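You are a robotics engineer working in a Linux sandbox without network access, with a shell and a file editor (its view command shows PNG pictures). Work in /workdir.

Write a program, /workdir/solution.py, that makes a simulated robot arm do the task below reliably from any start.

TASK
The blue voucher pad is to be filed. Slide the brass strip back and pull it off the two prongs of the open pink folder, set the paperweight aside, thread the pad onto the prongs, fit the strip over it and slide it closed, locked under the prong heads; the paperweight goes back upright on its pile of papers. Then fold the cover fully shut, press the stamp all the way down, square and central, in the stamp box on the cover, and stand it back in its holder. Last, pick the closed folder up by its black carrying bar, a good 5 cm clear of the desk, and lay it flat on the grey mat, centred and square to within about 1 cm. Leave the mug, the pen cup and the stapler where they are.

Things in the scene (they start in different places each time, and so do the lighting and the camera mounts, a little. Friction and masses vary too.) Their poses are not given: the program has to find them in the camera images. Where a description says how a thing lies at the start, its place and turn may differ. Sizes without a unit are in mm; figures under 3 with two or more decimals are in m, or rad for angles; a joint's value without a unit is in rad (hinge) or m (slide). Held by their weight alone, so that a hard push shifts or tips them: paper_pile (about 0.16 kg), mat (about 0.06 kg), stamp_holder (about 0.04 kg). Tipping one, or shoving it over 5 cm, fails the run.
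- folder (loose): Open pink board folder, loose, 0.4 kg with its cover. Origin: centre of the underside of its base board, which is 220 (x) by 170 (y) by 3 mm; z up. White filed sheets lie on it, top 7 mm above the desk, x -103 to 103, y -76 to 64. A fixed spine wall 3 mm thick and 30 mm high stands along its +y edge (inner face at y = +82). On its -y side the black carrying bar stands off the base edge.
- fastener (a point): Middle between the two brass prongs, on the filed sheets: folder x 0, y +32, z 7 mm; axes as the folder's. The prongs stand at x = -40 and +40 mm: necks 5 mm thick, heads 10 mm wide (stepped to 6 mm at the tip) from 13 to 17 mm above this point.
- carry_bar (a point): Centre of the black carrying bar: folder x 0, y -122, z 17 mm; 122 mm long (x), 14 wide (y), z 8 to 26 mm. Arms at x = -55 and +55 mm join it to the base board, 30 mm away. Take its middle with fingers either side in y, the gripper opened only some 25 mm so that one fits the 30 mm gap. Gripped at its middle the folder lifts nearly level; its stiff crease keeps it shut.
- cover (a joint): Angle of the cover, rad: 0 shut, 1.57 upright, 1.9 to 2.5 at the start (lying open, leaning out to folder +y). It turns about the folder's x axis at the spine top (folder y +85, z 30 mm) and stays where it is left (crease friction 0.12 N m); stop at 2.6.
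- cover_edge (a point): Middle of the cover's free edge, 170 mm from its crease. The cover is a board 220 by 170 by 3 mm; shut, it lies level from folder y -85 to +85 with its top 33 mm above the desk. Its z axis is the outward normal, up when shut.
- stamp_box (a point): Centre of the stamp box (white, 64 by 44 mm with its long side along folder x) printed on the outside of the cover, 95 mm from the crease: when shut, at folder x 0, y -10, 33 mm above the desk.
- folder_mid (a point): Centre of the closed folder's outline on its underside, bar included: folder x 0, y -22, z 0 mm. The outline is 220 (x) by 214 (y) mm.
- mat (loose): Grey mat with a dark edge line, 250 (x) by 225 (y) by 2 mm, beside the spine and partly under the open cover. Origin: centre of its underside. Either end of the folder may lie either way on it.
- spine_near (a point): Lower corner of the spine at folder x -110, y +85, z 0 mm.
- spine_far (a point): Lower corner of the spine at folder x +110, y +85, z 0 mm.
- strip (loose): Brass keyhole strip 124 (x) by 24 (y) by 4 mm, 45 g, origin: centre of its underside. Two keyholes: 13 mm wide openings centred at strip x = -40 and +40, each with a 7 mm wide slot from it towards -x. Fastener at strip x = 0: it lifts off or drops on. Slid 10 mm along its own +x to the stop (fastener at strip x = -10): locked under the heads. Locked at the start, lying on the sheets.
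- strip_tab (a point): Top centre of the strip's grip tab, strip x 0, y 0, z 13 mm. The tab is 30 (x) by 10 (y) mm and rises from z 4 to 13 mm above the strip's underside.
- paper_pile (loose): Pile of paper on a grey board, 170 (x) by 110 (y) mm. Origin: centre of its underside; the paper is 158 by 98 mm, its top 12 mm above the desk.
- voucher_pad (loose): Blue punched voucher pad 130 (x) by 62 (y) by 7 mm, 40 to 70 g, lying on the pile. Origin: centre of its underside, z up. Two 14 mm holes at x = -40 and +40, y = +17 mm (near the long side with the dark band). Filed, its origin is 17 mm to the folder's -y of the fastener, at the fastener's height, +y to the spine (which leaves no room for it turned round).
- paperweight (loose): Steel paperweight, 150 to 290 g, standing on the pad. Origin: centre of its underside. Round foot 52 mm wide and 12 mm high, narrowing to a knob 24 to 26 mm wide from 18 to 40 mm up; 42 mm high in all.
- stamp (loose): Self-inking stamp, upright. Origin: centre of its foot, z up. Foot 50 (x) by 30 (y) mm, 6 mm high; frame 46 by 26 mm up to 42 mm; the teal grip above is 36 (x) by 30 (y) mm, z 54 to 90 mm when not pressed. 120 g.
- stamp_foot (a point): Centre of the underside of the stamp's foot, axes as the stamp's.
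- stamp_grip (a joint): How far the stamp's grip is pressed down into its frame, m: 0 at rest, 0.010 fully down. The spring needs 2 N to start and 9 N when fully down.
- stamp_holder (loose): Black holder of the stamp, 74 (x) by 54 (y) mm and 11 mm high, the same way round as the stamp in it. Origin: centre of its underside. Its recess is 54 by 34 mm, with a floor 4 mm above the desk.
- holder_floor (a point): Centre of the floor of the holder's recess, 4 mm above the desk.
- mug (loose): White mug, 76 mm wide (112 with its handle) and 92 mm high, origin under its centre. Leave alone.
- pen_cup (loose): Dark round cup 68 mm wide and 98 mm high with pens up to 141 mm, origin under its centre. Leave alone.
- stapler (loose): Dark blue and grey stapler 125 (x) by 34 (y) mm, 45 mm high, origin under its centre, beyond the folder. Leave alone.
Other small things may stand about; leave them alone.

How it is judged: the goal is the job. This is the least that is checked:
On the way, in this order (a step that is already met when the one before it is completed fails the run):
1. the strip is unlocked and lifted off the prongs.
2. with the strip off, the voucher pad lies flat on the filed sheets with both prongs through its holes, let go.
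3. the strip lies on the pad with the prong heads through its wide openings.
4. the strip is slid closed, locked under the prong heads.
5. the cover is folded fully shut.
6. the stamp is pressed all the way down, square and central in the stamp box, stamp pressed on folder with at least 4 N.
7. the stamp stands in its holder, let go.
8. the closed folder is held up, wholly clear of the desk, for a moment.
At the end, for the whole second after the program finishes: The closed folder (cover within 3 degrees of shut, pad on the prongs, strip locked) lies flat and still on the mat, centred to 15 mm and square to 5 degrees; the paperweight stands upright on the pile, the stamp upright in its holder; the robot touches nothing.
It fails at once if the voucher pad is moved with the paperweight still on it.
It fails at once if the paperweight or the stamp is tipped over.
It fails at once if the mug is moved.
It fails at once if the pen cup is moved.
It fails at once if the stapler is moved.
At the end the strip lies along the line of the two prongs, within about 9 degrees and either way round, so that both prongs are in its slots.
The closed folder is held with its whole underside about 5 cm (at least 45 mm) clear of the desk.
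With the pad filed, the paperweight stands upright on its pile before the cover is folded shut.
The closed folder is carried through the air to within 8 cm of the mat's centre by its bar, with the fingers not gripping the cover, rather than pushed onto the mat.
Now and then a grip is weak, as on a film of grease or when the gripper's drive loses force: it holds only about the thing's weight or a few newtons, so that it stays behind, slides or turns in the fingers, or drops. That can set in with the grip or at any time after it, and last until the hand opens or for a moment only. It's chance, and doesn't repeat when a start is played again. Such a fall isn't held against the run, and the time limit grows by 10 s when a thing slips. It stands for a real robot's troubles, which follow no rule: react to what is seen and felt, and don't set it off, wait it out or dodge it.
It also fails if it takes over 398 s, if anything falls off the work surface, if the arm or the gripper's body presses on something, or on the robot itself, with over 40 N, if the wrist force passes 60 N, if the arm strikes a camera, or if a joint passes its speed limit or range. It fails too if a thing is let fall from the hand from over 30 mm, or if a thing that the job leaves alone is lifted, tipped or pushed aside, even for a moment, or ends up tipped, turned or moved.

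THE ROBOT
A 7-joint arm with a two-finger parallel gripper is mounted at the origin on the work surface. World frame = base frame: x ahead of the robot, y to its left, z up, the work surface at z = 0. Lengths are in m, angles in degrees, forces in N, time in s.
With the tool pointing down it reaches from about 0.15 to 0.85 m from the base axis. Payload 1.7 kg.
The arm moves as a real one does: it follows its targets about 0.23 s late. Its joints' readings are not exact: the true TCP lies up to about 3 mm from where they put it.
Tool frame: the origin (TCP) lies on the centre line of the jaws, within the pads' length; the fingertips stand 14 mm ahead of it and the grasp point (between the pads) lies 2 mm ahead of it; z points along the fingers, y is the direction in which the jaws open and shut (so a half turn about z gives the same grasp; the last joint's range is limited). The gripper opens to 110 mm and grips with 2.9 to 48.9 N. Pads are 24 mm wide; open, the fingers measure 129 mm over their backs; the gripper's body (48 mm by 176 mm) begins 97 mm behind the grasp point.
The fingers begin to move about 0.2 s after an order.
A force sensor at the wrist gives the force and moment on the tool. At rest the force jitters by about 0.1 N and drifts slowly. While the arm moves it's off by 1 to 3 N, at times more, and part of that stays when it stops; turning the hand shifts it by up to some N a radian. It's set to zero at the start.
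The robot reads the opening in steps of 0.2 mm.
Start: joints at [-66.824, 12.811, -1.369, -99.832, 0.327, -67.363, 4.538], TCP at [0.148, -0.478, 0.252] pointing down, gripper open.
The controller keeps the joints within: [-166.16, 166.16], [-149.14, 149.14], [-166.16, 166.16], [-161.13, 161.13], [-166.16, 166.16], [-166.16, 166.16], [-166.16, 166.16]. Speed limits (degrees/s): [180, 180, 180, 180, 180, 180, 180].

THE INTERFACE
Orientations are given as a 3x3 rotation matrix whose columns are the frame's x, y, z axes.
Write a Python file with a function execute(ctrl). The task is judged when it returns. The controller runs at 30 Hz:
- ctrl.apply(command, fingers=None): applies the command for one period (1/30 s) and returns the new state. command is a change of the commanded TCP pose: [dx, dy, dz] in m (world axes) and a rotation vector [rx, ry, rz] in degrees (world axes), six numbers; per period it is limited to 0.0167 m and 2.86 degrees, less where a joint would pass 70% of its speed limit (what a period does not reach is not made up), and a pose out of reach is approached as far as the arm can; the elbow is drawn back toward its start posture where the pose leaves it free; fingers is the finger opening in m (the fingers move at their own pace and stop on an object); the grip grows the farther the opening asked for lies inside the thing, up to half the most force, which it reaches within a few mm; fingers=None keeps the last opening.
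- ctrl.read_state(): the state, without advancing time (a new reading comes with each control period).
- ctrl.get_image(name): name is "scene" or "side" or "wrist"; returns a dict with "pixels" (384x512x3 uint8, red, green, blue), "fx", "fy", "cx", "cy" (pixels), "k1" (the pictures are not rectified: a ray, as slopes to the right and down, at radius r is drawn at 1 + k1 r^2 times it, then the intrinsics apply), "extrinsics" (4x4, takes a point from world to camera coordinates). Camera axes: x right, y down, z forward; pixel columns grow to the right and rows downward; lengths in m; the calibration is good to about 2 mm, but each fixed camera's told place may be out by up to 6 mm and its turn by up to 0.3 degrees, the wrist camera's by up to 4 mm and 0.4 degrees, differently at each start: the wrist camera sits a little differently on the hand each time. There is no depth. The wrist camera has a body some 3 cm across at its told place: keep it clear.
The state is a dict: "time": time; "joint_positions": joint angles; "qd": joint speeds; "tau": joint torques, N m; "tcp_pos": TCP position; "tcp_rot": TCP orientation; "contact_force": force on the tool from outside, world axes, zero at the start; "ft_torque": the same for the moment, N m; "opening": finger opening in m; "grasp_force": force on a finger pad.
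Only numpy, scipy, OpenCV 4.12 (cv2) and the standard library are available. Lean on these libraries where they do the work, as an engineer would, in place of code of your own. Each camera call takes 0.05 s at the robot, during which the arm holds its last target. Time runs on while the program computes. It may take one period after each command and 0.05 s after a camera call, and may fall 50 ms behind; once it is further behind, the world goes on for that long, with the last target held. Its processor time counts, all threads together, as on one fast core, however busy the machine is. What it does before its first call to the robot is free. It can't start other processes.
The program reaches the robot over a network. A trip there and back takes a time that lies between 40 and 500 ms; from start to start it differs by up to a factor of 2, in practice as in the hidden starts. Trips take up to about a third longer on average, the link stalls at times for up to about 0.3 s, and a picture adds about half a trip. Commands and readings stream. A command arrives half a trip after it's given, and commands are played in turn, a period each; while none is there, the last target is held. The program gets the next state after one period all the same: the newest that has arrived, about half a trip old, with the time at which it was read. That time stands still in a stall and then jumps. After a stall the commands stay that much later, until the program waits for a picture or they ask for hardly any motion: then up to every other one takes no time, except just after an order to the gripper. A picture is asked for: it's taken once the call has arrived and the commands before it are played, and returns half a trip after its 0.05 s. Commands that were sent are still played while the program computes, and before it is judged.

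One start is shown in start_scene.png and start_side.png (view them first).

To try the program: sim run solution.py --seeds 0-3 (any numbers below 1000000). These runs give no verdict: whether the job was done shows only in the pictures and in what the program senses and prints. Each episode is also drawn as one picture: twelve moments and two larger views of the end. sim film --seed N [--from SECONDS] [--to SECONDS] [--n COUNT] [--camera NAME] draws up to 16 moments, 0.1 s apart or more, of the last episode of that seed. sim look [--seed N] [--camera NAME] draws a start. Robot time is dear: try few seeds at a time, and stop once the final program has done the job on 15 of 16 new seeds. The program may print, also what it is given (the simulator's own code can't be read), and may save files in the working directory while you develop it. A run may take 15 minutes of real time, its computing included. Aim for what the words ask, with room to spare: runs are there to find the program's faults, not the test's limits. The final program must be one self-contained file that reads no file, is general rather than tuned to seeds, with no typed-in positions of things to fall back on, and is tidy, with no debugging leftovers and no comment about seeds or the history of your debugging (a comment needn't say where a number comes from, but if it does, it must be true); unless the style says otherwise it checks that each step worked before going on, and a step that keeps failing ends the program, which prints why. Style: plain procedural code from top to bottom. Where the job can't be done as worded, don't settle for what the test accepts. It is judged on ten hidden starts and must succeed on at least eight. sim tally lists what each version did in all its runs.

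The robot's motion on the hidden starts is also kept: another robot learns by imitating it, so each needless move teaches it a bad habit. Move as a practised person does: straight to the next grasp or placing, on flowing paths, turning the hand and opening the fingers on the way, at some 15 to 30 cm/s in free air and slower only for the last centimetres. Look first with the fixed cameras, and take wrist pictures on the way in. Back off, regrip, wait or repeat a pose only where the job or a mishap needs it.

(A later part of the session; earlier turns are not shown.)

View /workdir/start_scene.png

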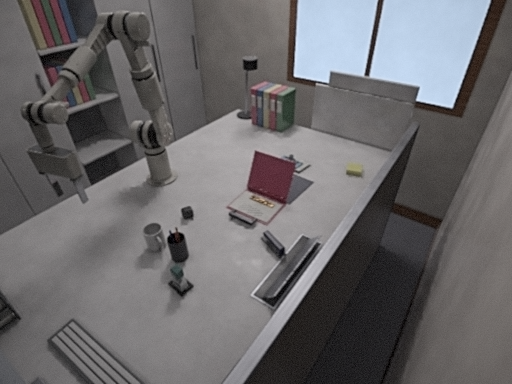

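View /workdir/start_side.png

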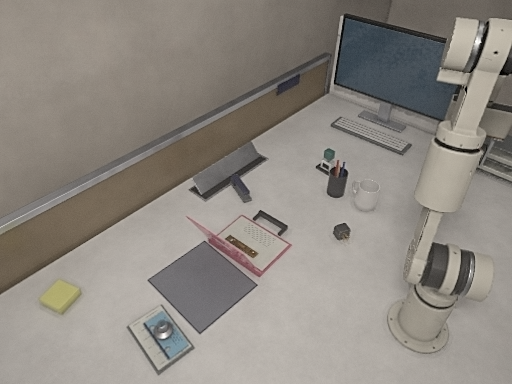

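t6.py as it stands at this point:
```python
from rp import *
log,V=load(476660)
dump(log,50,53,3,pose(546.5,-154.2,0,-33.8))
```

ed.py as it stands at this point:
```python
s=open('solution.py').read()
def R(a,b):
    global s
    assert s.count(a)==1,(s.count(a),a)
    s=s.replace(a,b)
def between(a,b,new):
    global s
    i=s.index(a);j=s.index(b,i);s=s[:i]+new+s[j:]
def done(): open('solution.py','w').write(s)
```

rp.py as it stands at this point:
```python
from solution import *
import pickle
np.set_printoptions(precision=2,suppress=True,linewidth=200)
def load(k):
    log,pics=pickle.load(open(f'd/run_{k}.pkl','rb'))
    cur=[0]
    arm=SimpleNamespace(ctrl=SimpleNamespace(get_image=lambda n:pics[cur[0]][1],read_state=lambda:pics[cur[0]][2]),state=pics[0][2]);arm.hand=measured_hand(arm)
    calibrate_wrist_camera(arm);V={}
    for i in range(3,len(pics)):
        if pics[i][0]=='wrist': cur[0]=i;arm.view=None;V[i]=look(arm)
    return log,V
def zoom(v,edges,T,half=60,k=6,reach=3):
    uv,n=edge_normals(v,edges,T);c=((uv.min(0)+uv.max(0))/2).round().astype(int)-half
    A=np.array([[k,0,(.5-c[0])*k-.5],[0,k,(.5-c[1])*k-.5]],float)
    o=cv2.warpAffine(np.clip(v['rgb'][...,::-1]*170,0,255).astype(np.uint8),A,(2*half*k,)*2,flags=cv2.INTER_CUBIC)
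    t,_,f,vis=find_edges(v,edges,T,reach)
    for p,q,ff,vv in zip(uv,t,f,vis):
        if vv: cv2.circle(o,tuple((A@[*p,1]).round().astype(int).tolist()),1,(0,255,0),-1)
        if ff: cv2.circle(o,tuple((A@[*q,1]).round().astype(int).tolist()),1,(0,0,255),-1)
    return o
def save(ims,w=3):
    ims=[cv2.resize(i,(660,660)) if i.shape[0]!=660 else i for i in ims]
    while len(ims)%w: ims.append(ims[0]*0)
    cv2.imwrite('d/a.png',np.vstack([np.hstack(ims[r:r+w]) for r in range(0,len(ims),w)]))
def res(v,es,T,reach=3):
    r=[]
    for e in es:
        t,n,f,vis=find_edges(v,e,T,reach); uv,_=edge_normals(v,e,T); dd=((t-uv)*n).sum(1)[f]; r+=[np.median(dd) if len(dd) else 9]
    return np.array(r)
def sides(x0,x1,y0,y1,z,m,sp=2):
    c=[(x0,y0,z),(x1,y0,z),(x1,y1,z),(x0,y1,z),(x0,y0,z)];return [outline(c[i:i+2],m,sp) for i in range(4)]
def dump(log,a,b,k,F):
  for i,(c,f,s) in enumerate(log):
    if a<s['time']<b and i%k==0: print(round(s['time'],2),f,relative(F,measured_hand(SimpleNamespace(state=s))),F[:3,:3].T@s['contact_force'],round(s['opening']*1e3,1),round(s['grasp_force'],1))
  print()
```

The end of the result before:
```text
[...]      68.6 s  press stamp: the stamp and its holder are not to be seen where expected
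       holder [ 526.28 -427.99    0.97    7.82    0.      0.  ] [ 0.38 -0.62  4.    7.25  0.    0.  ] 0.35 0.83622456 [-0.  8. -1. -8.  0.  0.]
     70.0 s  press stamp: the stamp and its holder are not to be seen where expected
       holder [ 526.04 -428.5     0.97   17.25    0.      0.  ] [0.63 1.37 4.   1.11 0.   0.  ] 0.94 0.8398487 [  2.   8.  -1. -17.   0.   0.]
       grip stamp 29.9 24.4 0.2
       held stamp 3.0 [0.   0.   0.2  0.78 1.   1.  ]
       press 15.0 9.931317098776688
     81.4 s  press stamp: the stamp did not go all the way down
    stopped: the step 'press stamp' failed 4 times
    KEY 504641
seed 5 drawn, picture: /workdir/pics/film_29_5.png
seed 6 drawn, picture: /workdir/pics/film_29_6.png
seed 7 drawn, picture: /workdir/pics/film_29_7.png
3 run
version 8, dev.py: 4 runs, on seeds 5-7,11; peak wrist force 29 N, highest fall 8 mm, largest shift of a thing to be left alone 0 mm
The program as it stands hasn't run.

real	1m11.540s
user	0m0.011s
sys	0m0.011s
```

```bash
cd /workdir; cat > t6.py <<'E'
from rp import *
o=[]
l,A=load(504641);l,B=load(476660);l,C=load(503549)
print(list(A),list(B),list(C))
o.append(zoom(A[3],STRIP_EDGES,pose(568.28,-121.16,.97,-7.83)@pose(10,32,7),82,4))
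o.append(zoom(B[3],STRIP_EDGES,pose(548.55,-153.02,.5,-33.87)@pose(10,32,7),82,4))
o.append(zoom(C[3],STRIP_EDGES,pose(551.39,-159.57,.59,15.33)@pose(10,32,7),82,4))
o.append(zoom(A[8],STRIP_EDGES,pose(567.11,-121.5,.97,-7.81)@pose(.8,-50.9,7),82,4))
o.append(zoom(A[9],STRIP_EDGES,A[9]['hand']@pose(z=-5.3),110,3))
o.append(zoom(A[15],HOLDER_EDGES,pose(526.04,-428.5,.97,17.25),55,6))
for v in(B[15],B[18],A[19]): o.append(zoom(v,STAMP_EDGES,v['hand']@pose(z=-44),82,4))
save(o)
E
python3 t6.py
```

View /workdir/d/a.png

```text
Traceback (most recent call last):
  File "/workdir/t6.py", line 3, in <module>
    l,A=load(504641);l,B=load(476660);l,C=load(503549)
        ~~~~^^^^^^^^
  File "/workdir/rp.py", line 10, in load
    if pics[i][0]=='wrist': cur[0]=i;arm.view=None;V[i]=look(arm)
                                                        ~~~~^^^^^
  File "/workdir/solution.py", line 550, in look
    wait(arm, 0.27)  # the arm lags its commands, and motion blurs the picture
    ~~~~^^^^^^^^^^^
  File "/workdir/solution.py", line 455, in wait
    command(arm, arm.hand, fingers)
    ~~~~~~~^^^^^^^^^^^^^^^^^^^^^^^^
  File "/workdir/solution.py", line 439, in command
    arm.state = arm.ctrl.apply(np.r_[new[:3, 3] - old[:3, 3], turn], None if fingers is None else fingers * MM)
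                ^^^^^^^^^^^^^^
AttributeError: 'types.SimpleNamespace' object has no attribute 'apply'
```

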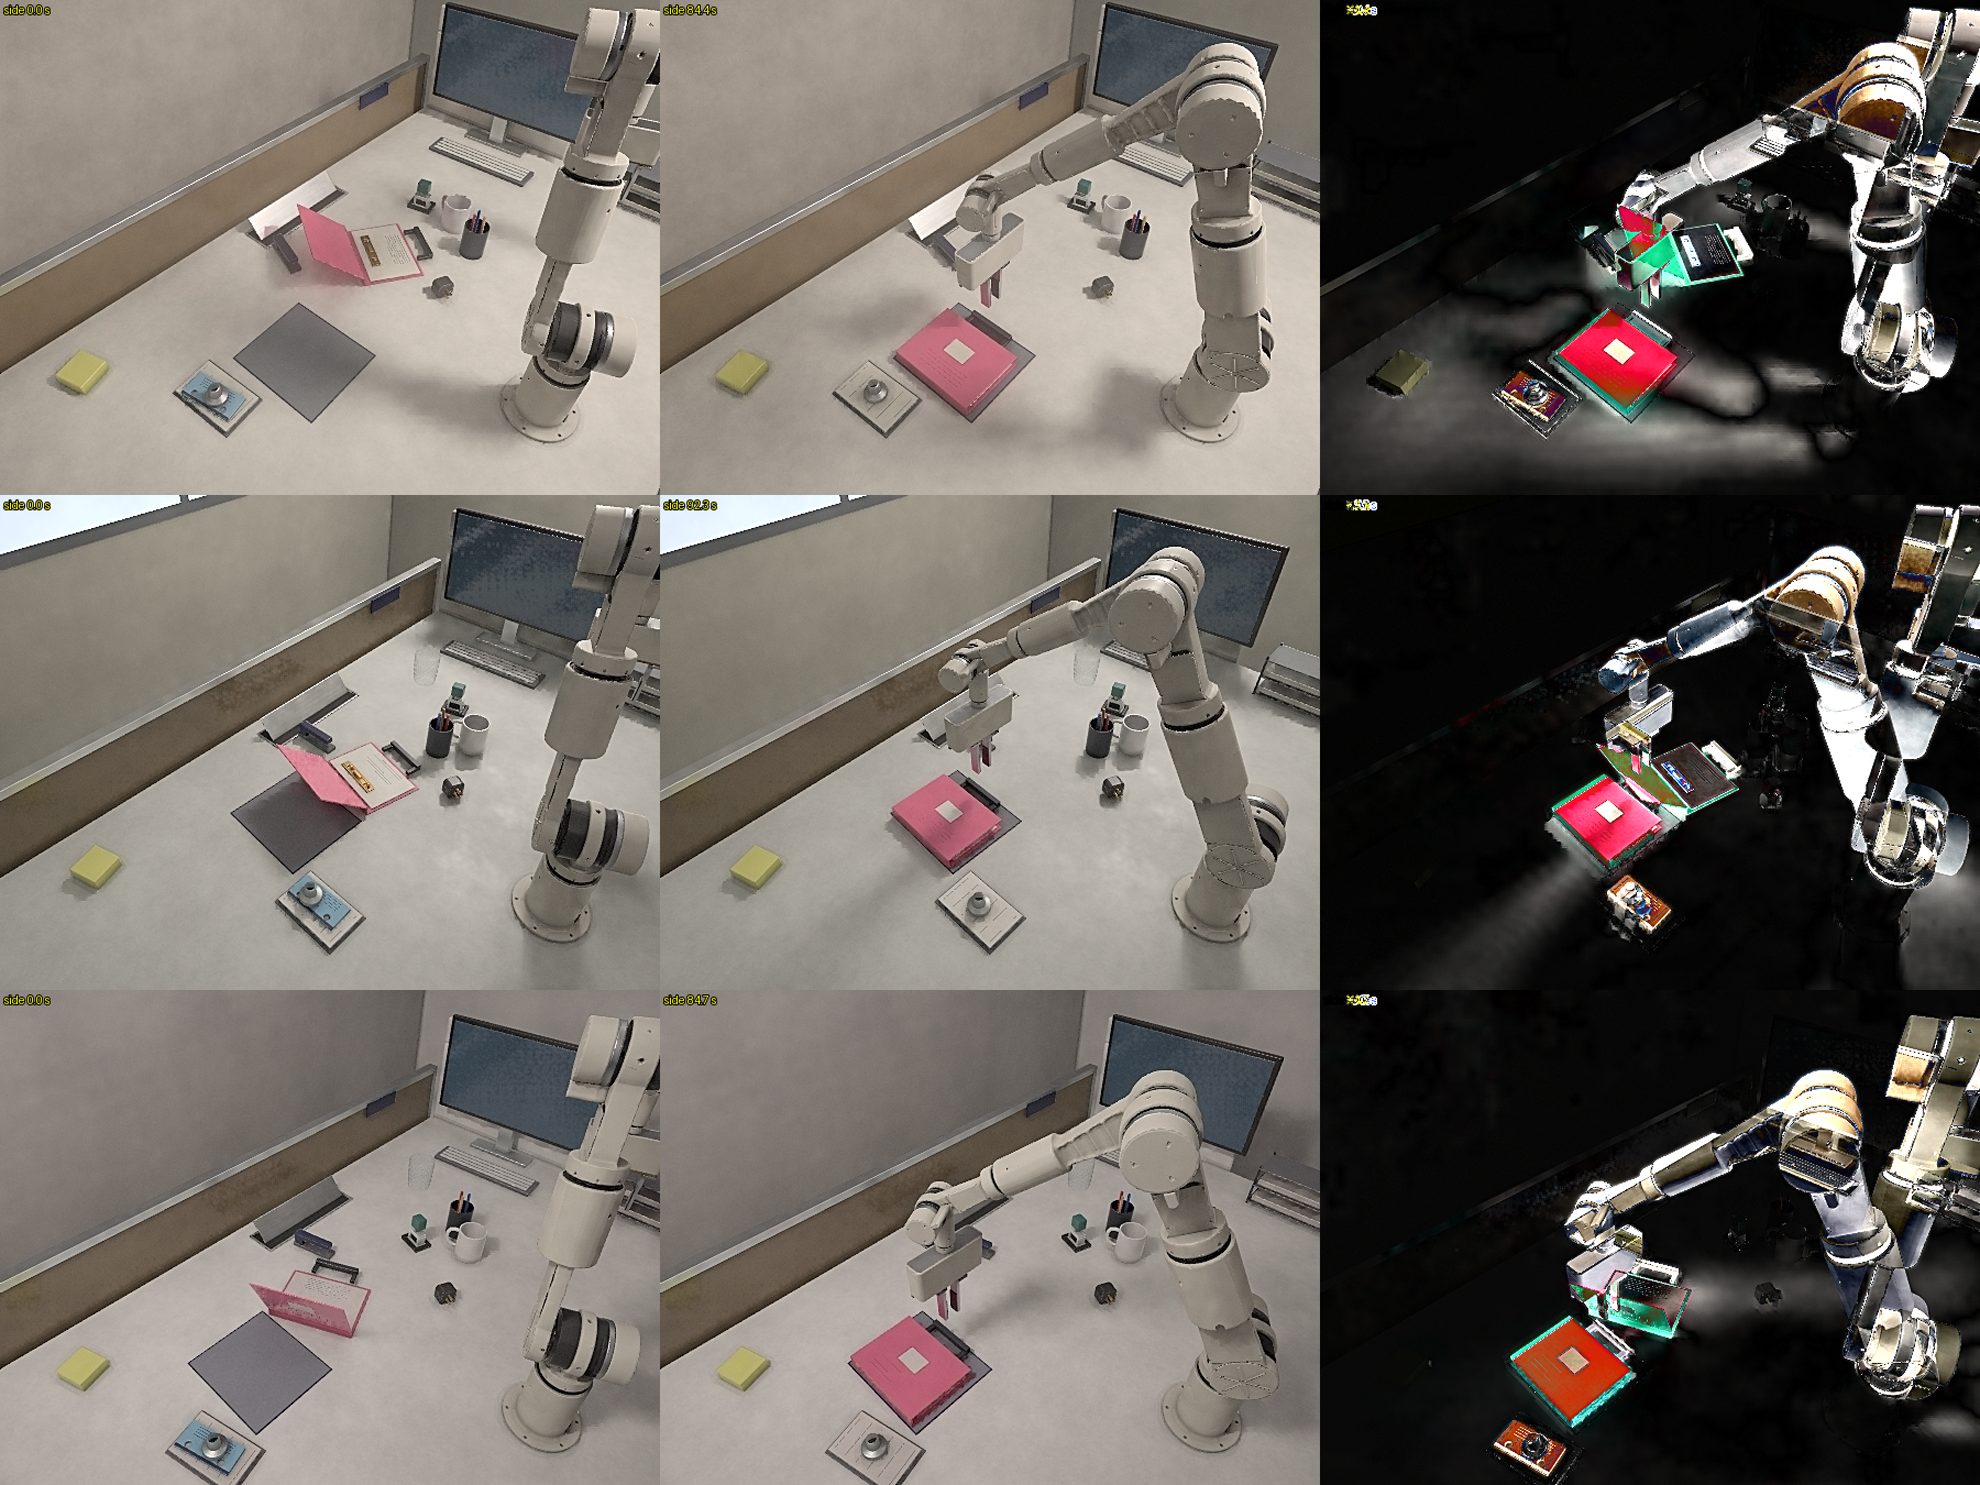

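```bash
cd /workdir; sed -i 's/^import pickle$/import pickle,solution\nsolution.wait=lambda *a:None/' rp.py; python3 t6.py
```

View /workdir/d/a.png

```text
[3, 4, 5, 6, 7, 8, 9, 10, 11, 12, 13, 14, 15, 16, 17, 18, 19, 20] [3, 4, 5, 6, 7, 8, 9, 10, 11, 12, 13, 14, 15, 16, 17, 18, 19, 20, 21, 22] [3, 4, 5, 6, 7, 8, 9, 10, 11, 12, 13, 14, 15, 16, 17, 18, 19, 20, 21]
```

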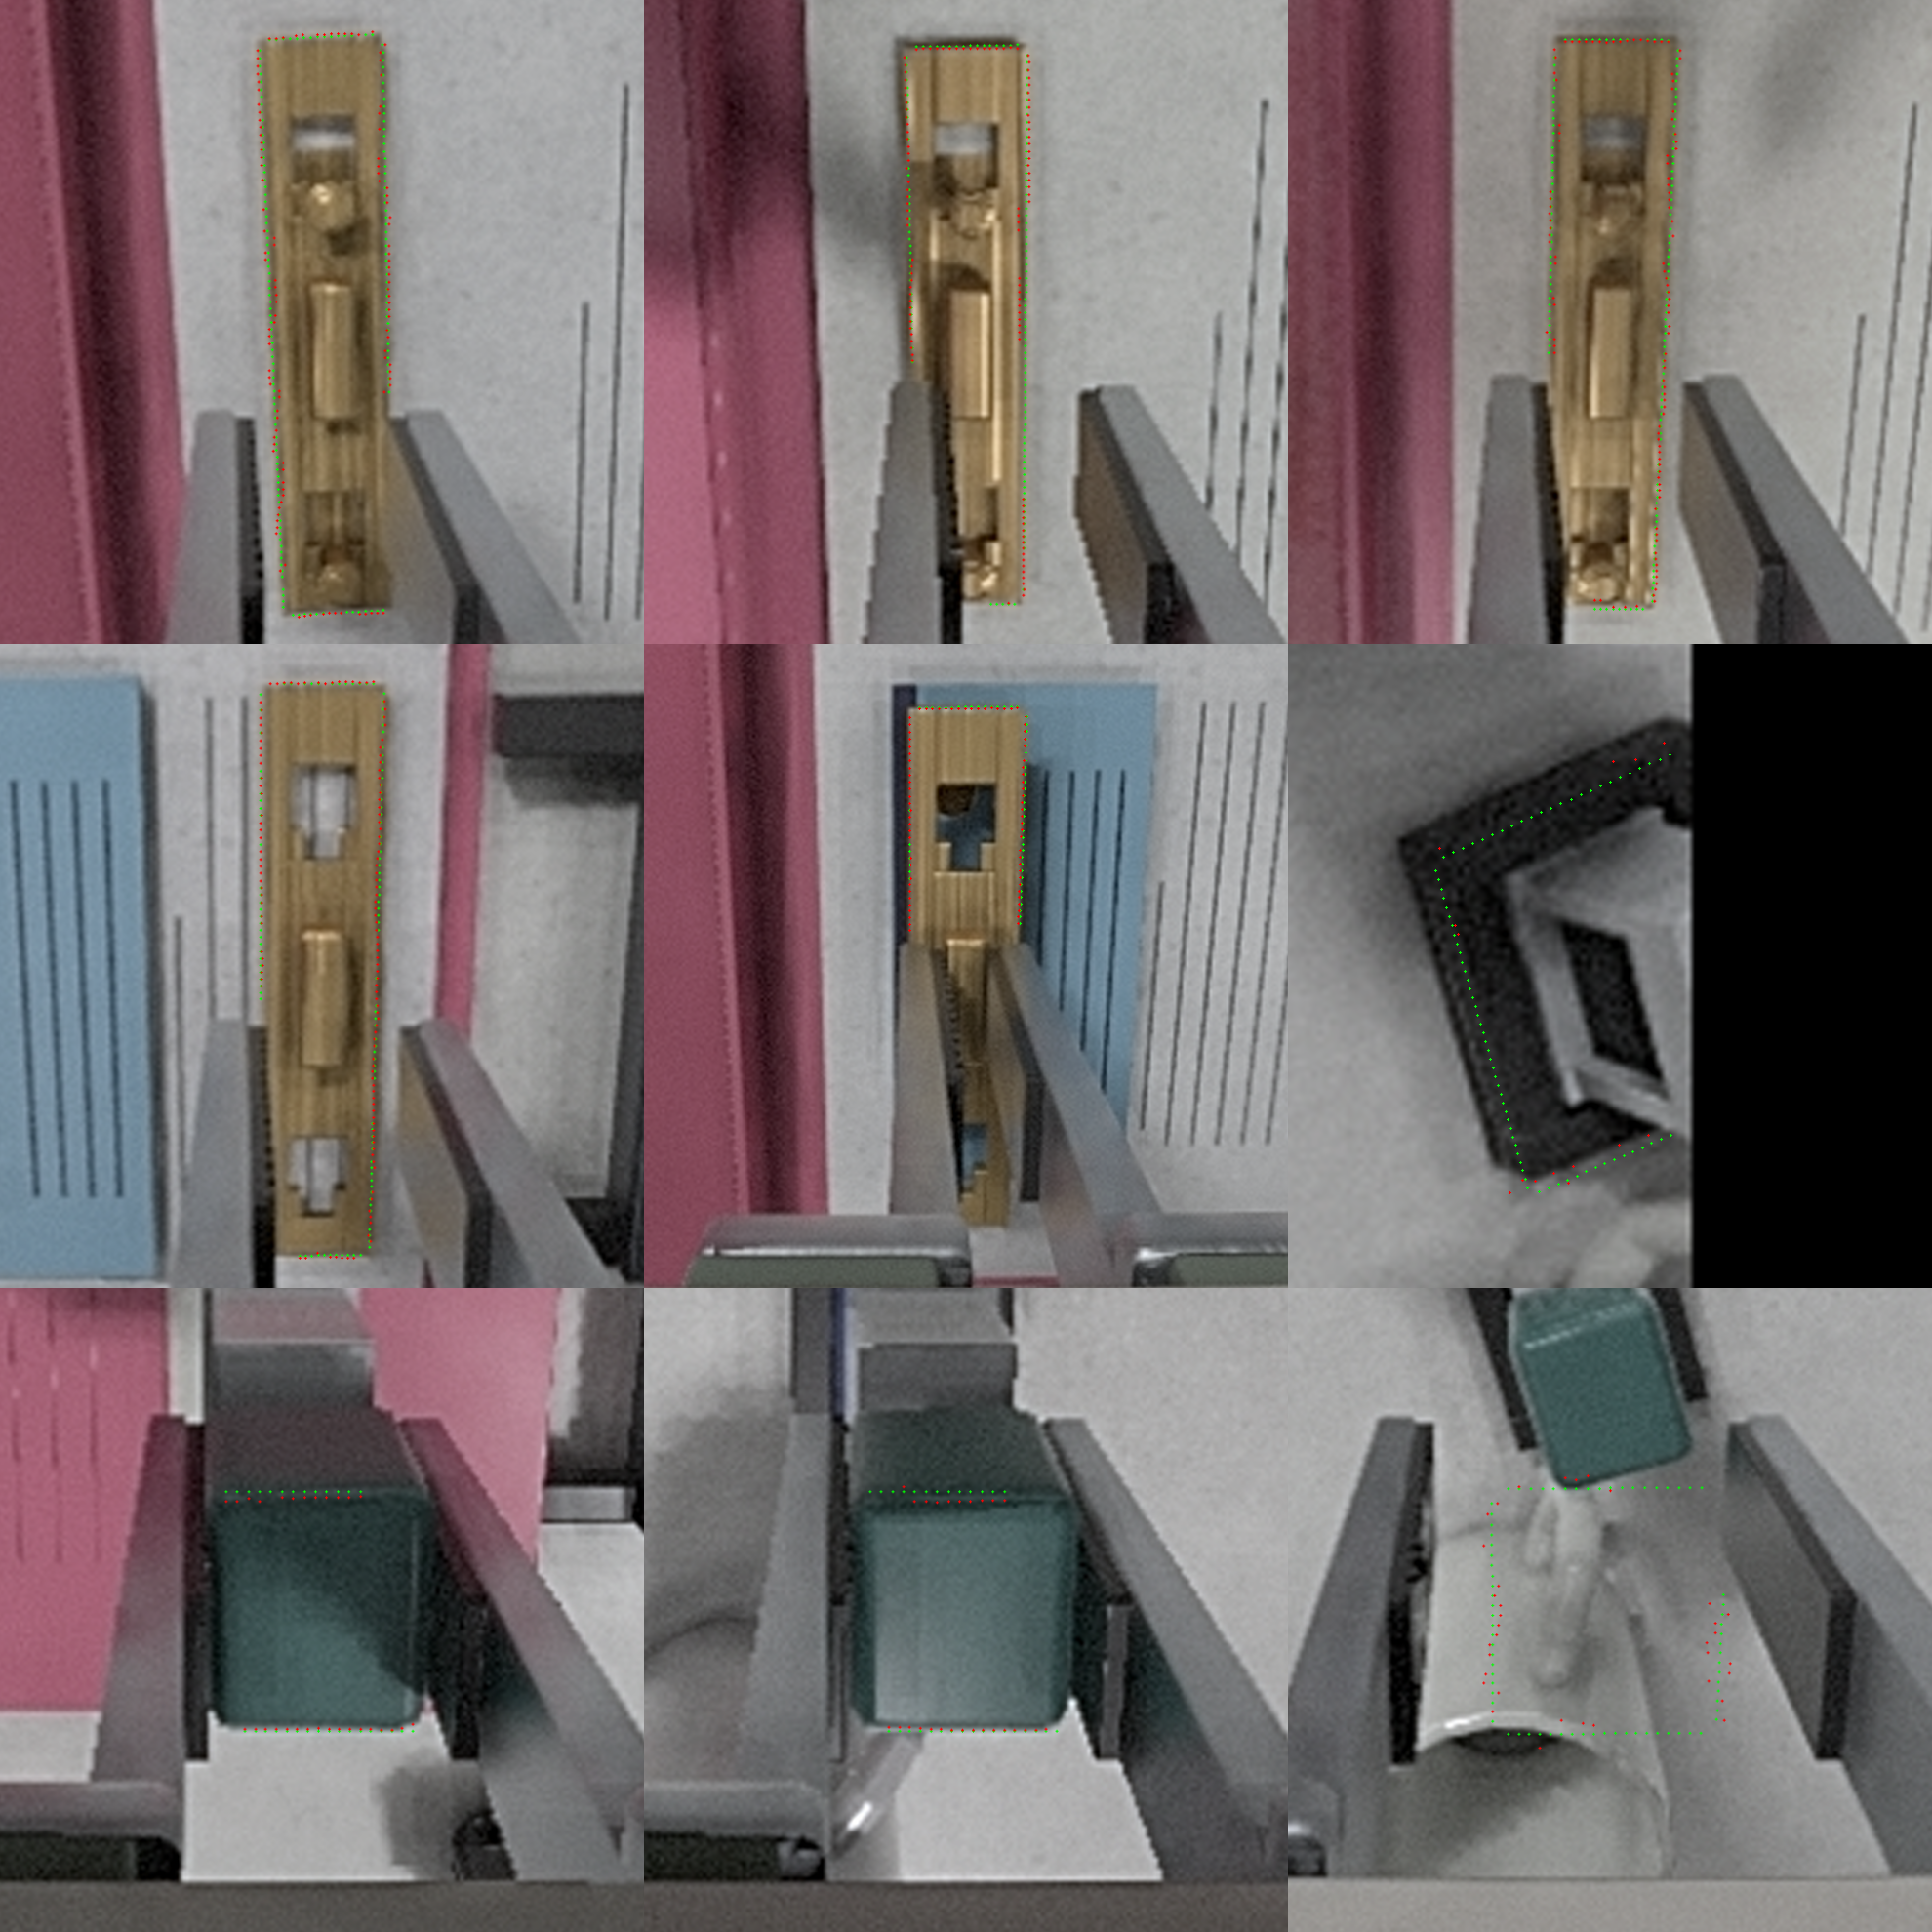

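```bash
cd /workdir; python3 - <<'E'
from ed import *
R('''    slope = 2 * gaussian_filter1d(rgb ** 1.6, 1.4, axis=1, order=1, mode="nearest")
    mix = edges[:, 6:]
    fall = np.where(mix.any(1)[:, None], -np.einsum("nsc,nc->ns", slope, mix), np.abs(slope).max(2))
''','''    sharp, soft = (2 * gaussian_filter1d(rgb ** G, width, axis=1, order=1, mode="nearest") for width in (1.4, S))
    mix = edges[:, 6:]
    by_hue = np.abs(mix.sum(1))[:, None, None] < 0.1  # the camera resolves hue more coarsely than brightness
    fall = -np.einsum("nsc,nc->ns", np.where(by_hue, soft, sharp), mix)
    fall = np.where(mix.any(1)[:, None], fall, np.abs(sharp).max(2))
''')
R("np.arange(-reach - 2, reach + 2.1, 0.5)","np.arange(-reach - 4, reach + 4.1, 0.5)")
R("[:, 2:-2].argmax(1) + 2","[:, 6:-6].argmax(1) + 6")
R("MM = 0.001\n","MM = 0.001\nG,S=1.6,3\n")
done()
E
cat > t7.py <<'E'
from rp import *
data=[]
for k,F in((504641,pose(568.28,-121.16,.97,-7.83)),(476660,pose(548.55,-153.02,.5,-33.87)),(503549,pose(551.39,-159.57,.59,15.33)),(509349,pose(553.58,-49.04,.69,1.07))):
    l,V=load(k);o=1 if k==503549 else 0;data.append((V,F,o))
for G,S in((1.6,1.4),(1.6,2.2),(1.6,3),(1.3,3),(1.0,3),(2.0,3),(1.6,4)):
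    solution.G,solution.S=G,S;r=[];p=[]
    for V,F,o in data:
        T=F@pose(10,32,7);a,q=fit(V[3],STRIP_EDGES,T,FLAT,(3,2));b,_=fit(V[3],STRIP_EDGES,a,LYING,(2,2))
        row=[*relative(T,a)[[0,1,3]],q,relative(T,b)[2]]
        T=V[9+o]['hand']@pose(z=-5.3);a,q=fit(V[9+o],STRIP_EDGES,T,(5,.3,0,.3,0,0),(3,2));b,_=fit(V[9+o],STRIP_EDGES,a,(5,.3,3,.3,3,0),(2,2))
        row+=[relative(T,a)[1],q,*relative(T,b)[[2,4]]]
        T=V[7+o]['hand']@pose(z=-1.6);a,q=fit(V[7+o],PAD_EDGES,T,(5,.3,0,.3,0,0),(3,2));b,_=fit(V[7+o],PAD_EDGES,a,(5,.3,3,.3,3,0),(2,2))
        row+=[*relative(T,a)[:2],q,*relative(T,b)[[2,4]]]
        r.append(row)
    print(G,S,'\n',np.mean(r,0),'\n',np.std(r,0))
solution.G,solution.S=1.6,3
for k,idx,g in((504641,(16,17,18,19),pose(525,-420)),(476660,(14,),pose(590,-405)),(503549,(15,),pose(520,-415)),(509349,(14,),pose(580,-375)),(496109,(18,),pose(535,-440)),(482985,(14,),pose(520,-265)),(497042,(20,),pose(615,-235))):
    l,V=load(k)
    for i in idx:
        view=V[i];rough,score=search(view,STAMP_PATTERN,at_height(g,4.7),45,0,2)
        around=hide(view,box(rough,(-21,21),(-21,21),(50,90)))
        fs=[fit(around,HOLDER_EDGES,rough@pose(0,0,-4,y),(2,2,0,5,0,0),(4,3,2)) for y in range(-48,49,8)]
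        H,q=max(fs,key=lambda f:f[1]);print(k,i,round(score,2),numbers(H)[[0,1,3]],relative(H,rough)[:2],np.array([f[1] for f in fs]))
E
python3 t7.py
```

```text
1.6 1.4 
 [-0.16 -0.12  0.37  0.58  0.62  0.04  0.73 -1.45  0.34 -0.25 -0.36  0.83  0.07  0.03] 
 [0.24 0.14 0.34 0.09 1.31 0.14 0.12 0.96 1.07 0.18 0.07 0.04 0.44 0.34]
1.6 2.2 
 [-0.15 -0.08  0.03  0.61  0.48  0.09  0.74 -1.    0.99 -0.2  -0.38  0.79  0.16  0.16] 
 [0.24 0.3  0.3  0.07 1.78 0.18 0.21 1.32 0.94 0.15 0.07 0.06 0.19 0.18]
1.6 3 
 [-0.13 -0.06  0.04  0.6  -0.13 -0.02  0.69 -1.    0.88 -0.13 -0.38  0.79  0.15  0.08] 
 [0.22 0.35 0.25 0.04 1.14 0.04 0.21 1.44 1.16 0.2  0.07 0.07 0.22 0.14]
1.3 3 
 [-0.08 -0.02 -0.03  0.72 -0.59  0.01  0.73 -0.42  0.47 -0.05 -0.37  0.79  0.16  0.09] 
 [0.16 0.3  0.18 0.04 0.87 0.05 0.14 0.94 0.75 0.3  0.07 0.09 0.28 0.22]
1.0 3 
 [ 0.36 -0.01 -0.03  0.77 -1.26  0.06  0.76  0.92 -0.07  0.1  -0.35  0.7   0.08  0.09] 
 [0.47 0.19 0.07 0.05 0.33 0.1  0.14 0.54 0.43 0.17 0.05 0.1  0.45 0.16]
2.0 3 
 [-0.15 -0.12  0.27  0.45 -0.47 -0.11  0.64 -0.52  1.75 -0.21 -0.38  0.73  0.14  0.07] 
 [0.33 0.36 0.19 0.11 1.22 0.14 0.11 0.81 1.18 0.12 0.08 0.07 0.23 0.09]
1.6 4 
 [-0.11 -0.07  0.09  0.62 -0.01 -0.01  0.66 -0.88  0.64 -0.08 -0.38  0.74  0.17  0.07] 
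 [0.2  0.3  0.14 0.03 1.34 0.08 0.19 1.49 0.58 0.26 0.07 0.08 0.27 0.15]
504641 16 0.83 [ 526.11 -428.45   17.16] [0.99 0.17] [0.23 0.2  0.21 0.3  0.29 0.33 0.36 0.38 0.83 0.87 0.28 0.3  0.26]
504641 17 0.84 [ 526.17 -428.48   17.56] [0.94 0.2 ] [0.23 0.27 0.16 0.27 0.27 0.22 0.31 0.87 0.91 0.87 0.32 0.24 0.24]
504641 18 0.84 [ 526.23 -428.47   17.54] [0.88 0.22] [0.24 0.25 0.22 0.32 0.23 0.27 0.32 0.83 0.82 0.87 0.31 0.27 0.24]
504641 19 0.84 [ 526.05 -428.47   17.27] [1.05 0.17] [0.32 0.24 0.32 0.33 0.23 0.26 0.32 0.97 0.91 0.93 0.31 0.23 0.27]
476660 14 0.8 [ 587.7  -404.89   12.34] [ 2.23 -0.6 ] [0.31 0.24 0.27 0.28 0.31 0.37 0.82 0.81 0.82 0.82 0.3  0.34 0.33]
503549 15 0.83 [ 514.25 -411.52  -12.04] [-0.35  0.45] [0.27 0.18 0.27 0.94 0.97 0.93 0.96 0.29 0.29 0.23 0.2  0.24 0.23]
509349 14 0.82 [ 581.63 -380.19   16.34] [0.69 1.04] [0.16 0.26 0.25 0.28 0.32 0.35 0.32 0.96 0.96 0.97 0.32 0.38 0.25]
496109 18 0.84 [ 531.04 -444.08   15.57] [-0.02  0.09] [0.33 0.17 0.22 0.26 0.33 0.27 0.42 0.96 0.99 0.99 0.33 0.25 0.23]
482985 14 0.72 [ 529.98 -270.66  -18.69] [-2.41  0.94] [0.26 0.28 0.68 0.75 0.66 0.66 0.17 0.25 0.26 0.26 0.22 0.22 0.21]
497042 20 0.93 [ 624.91 -244.26   -2.58] [0.03 1.26] [0.24 0.24 0.22 0.22 0.67 0.97 0.96 0.9  0.26 0.2  0.22 0.19 0.21]
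```

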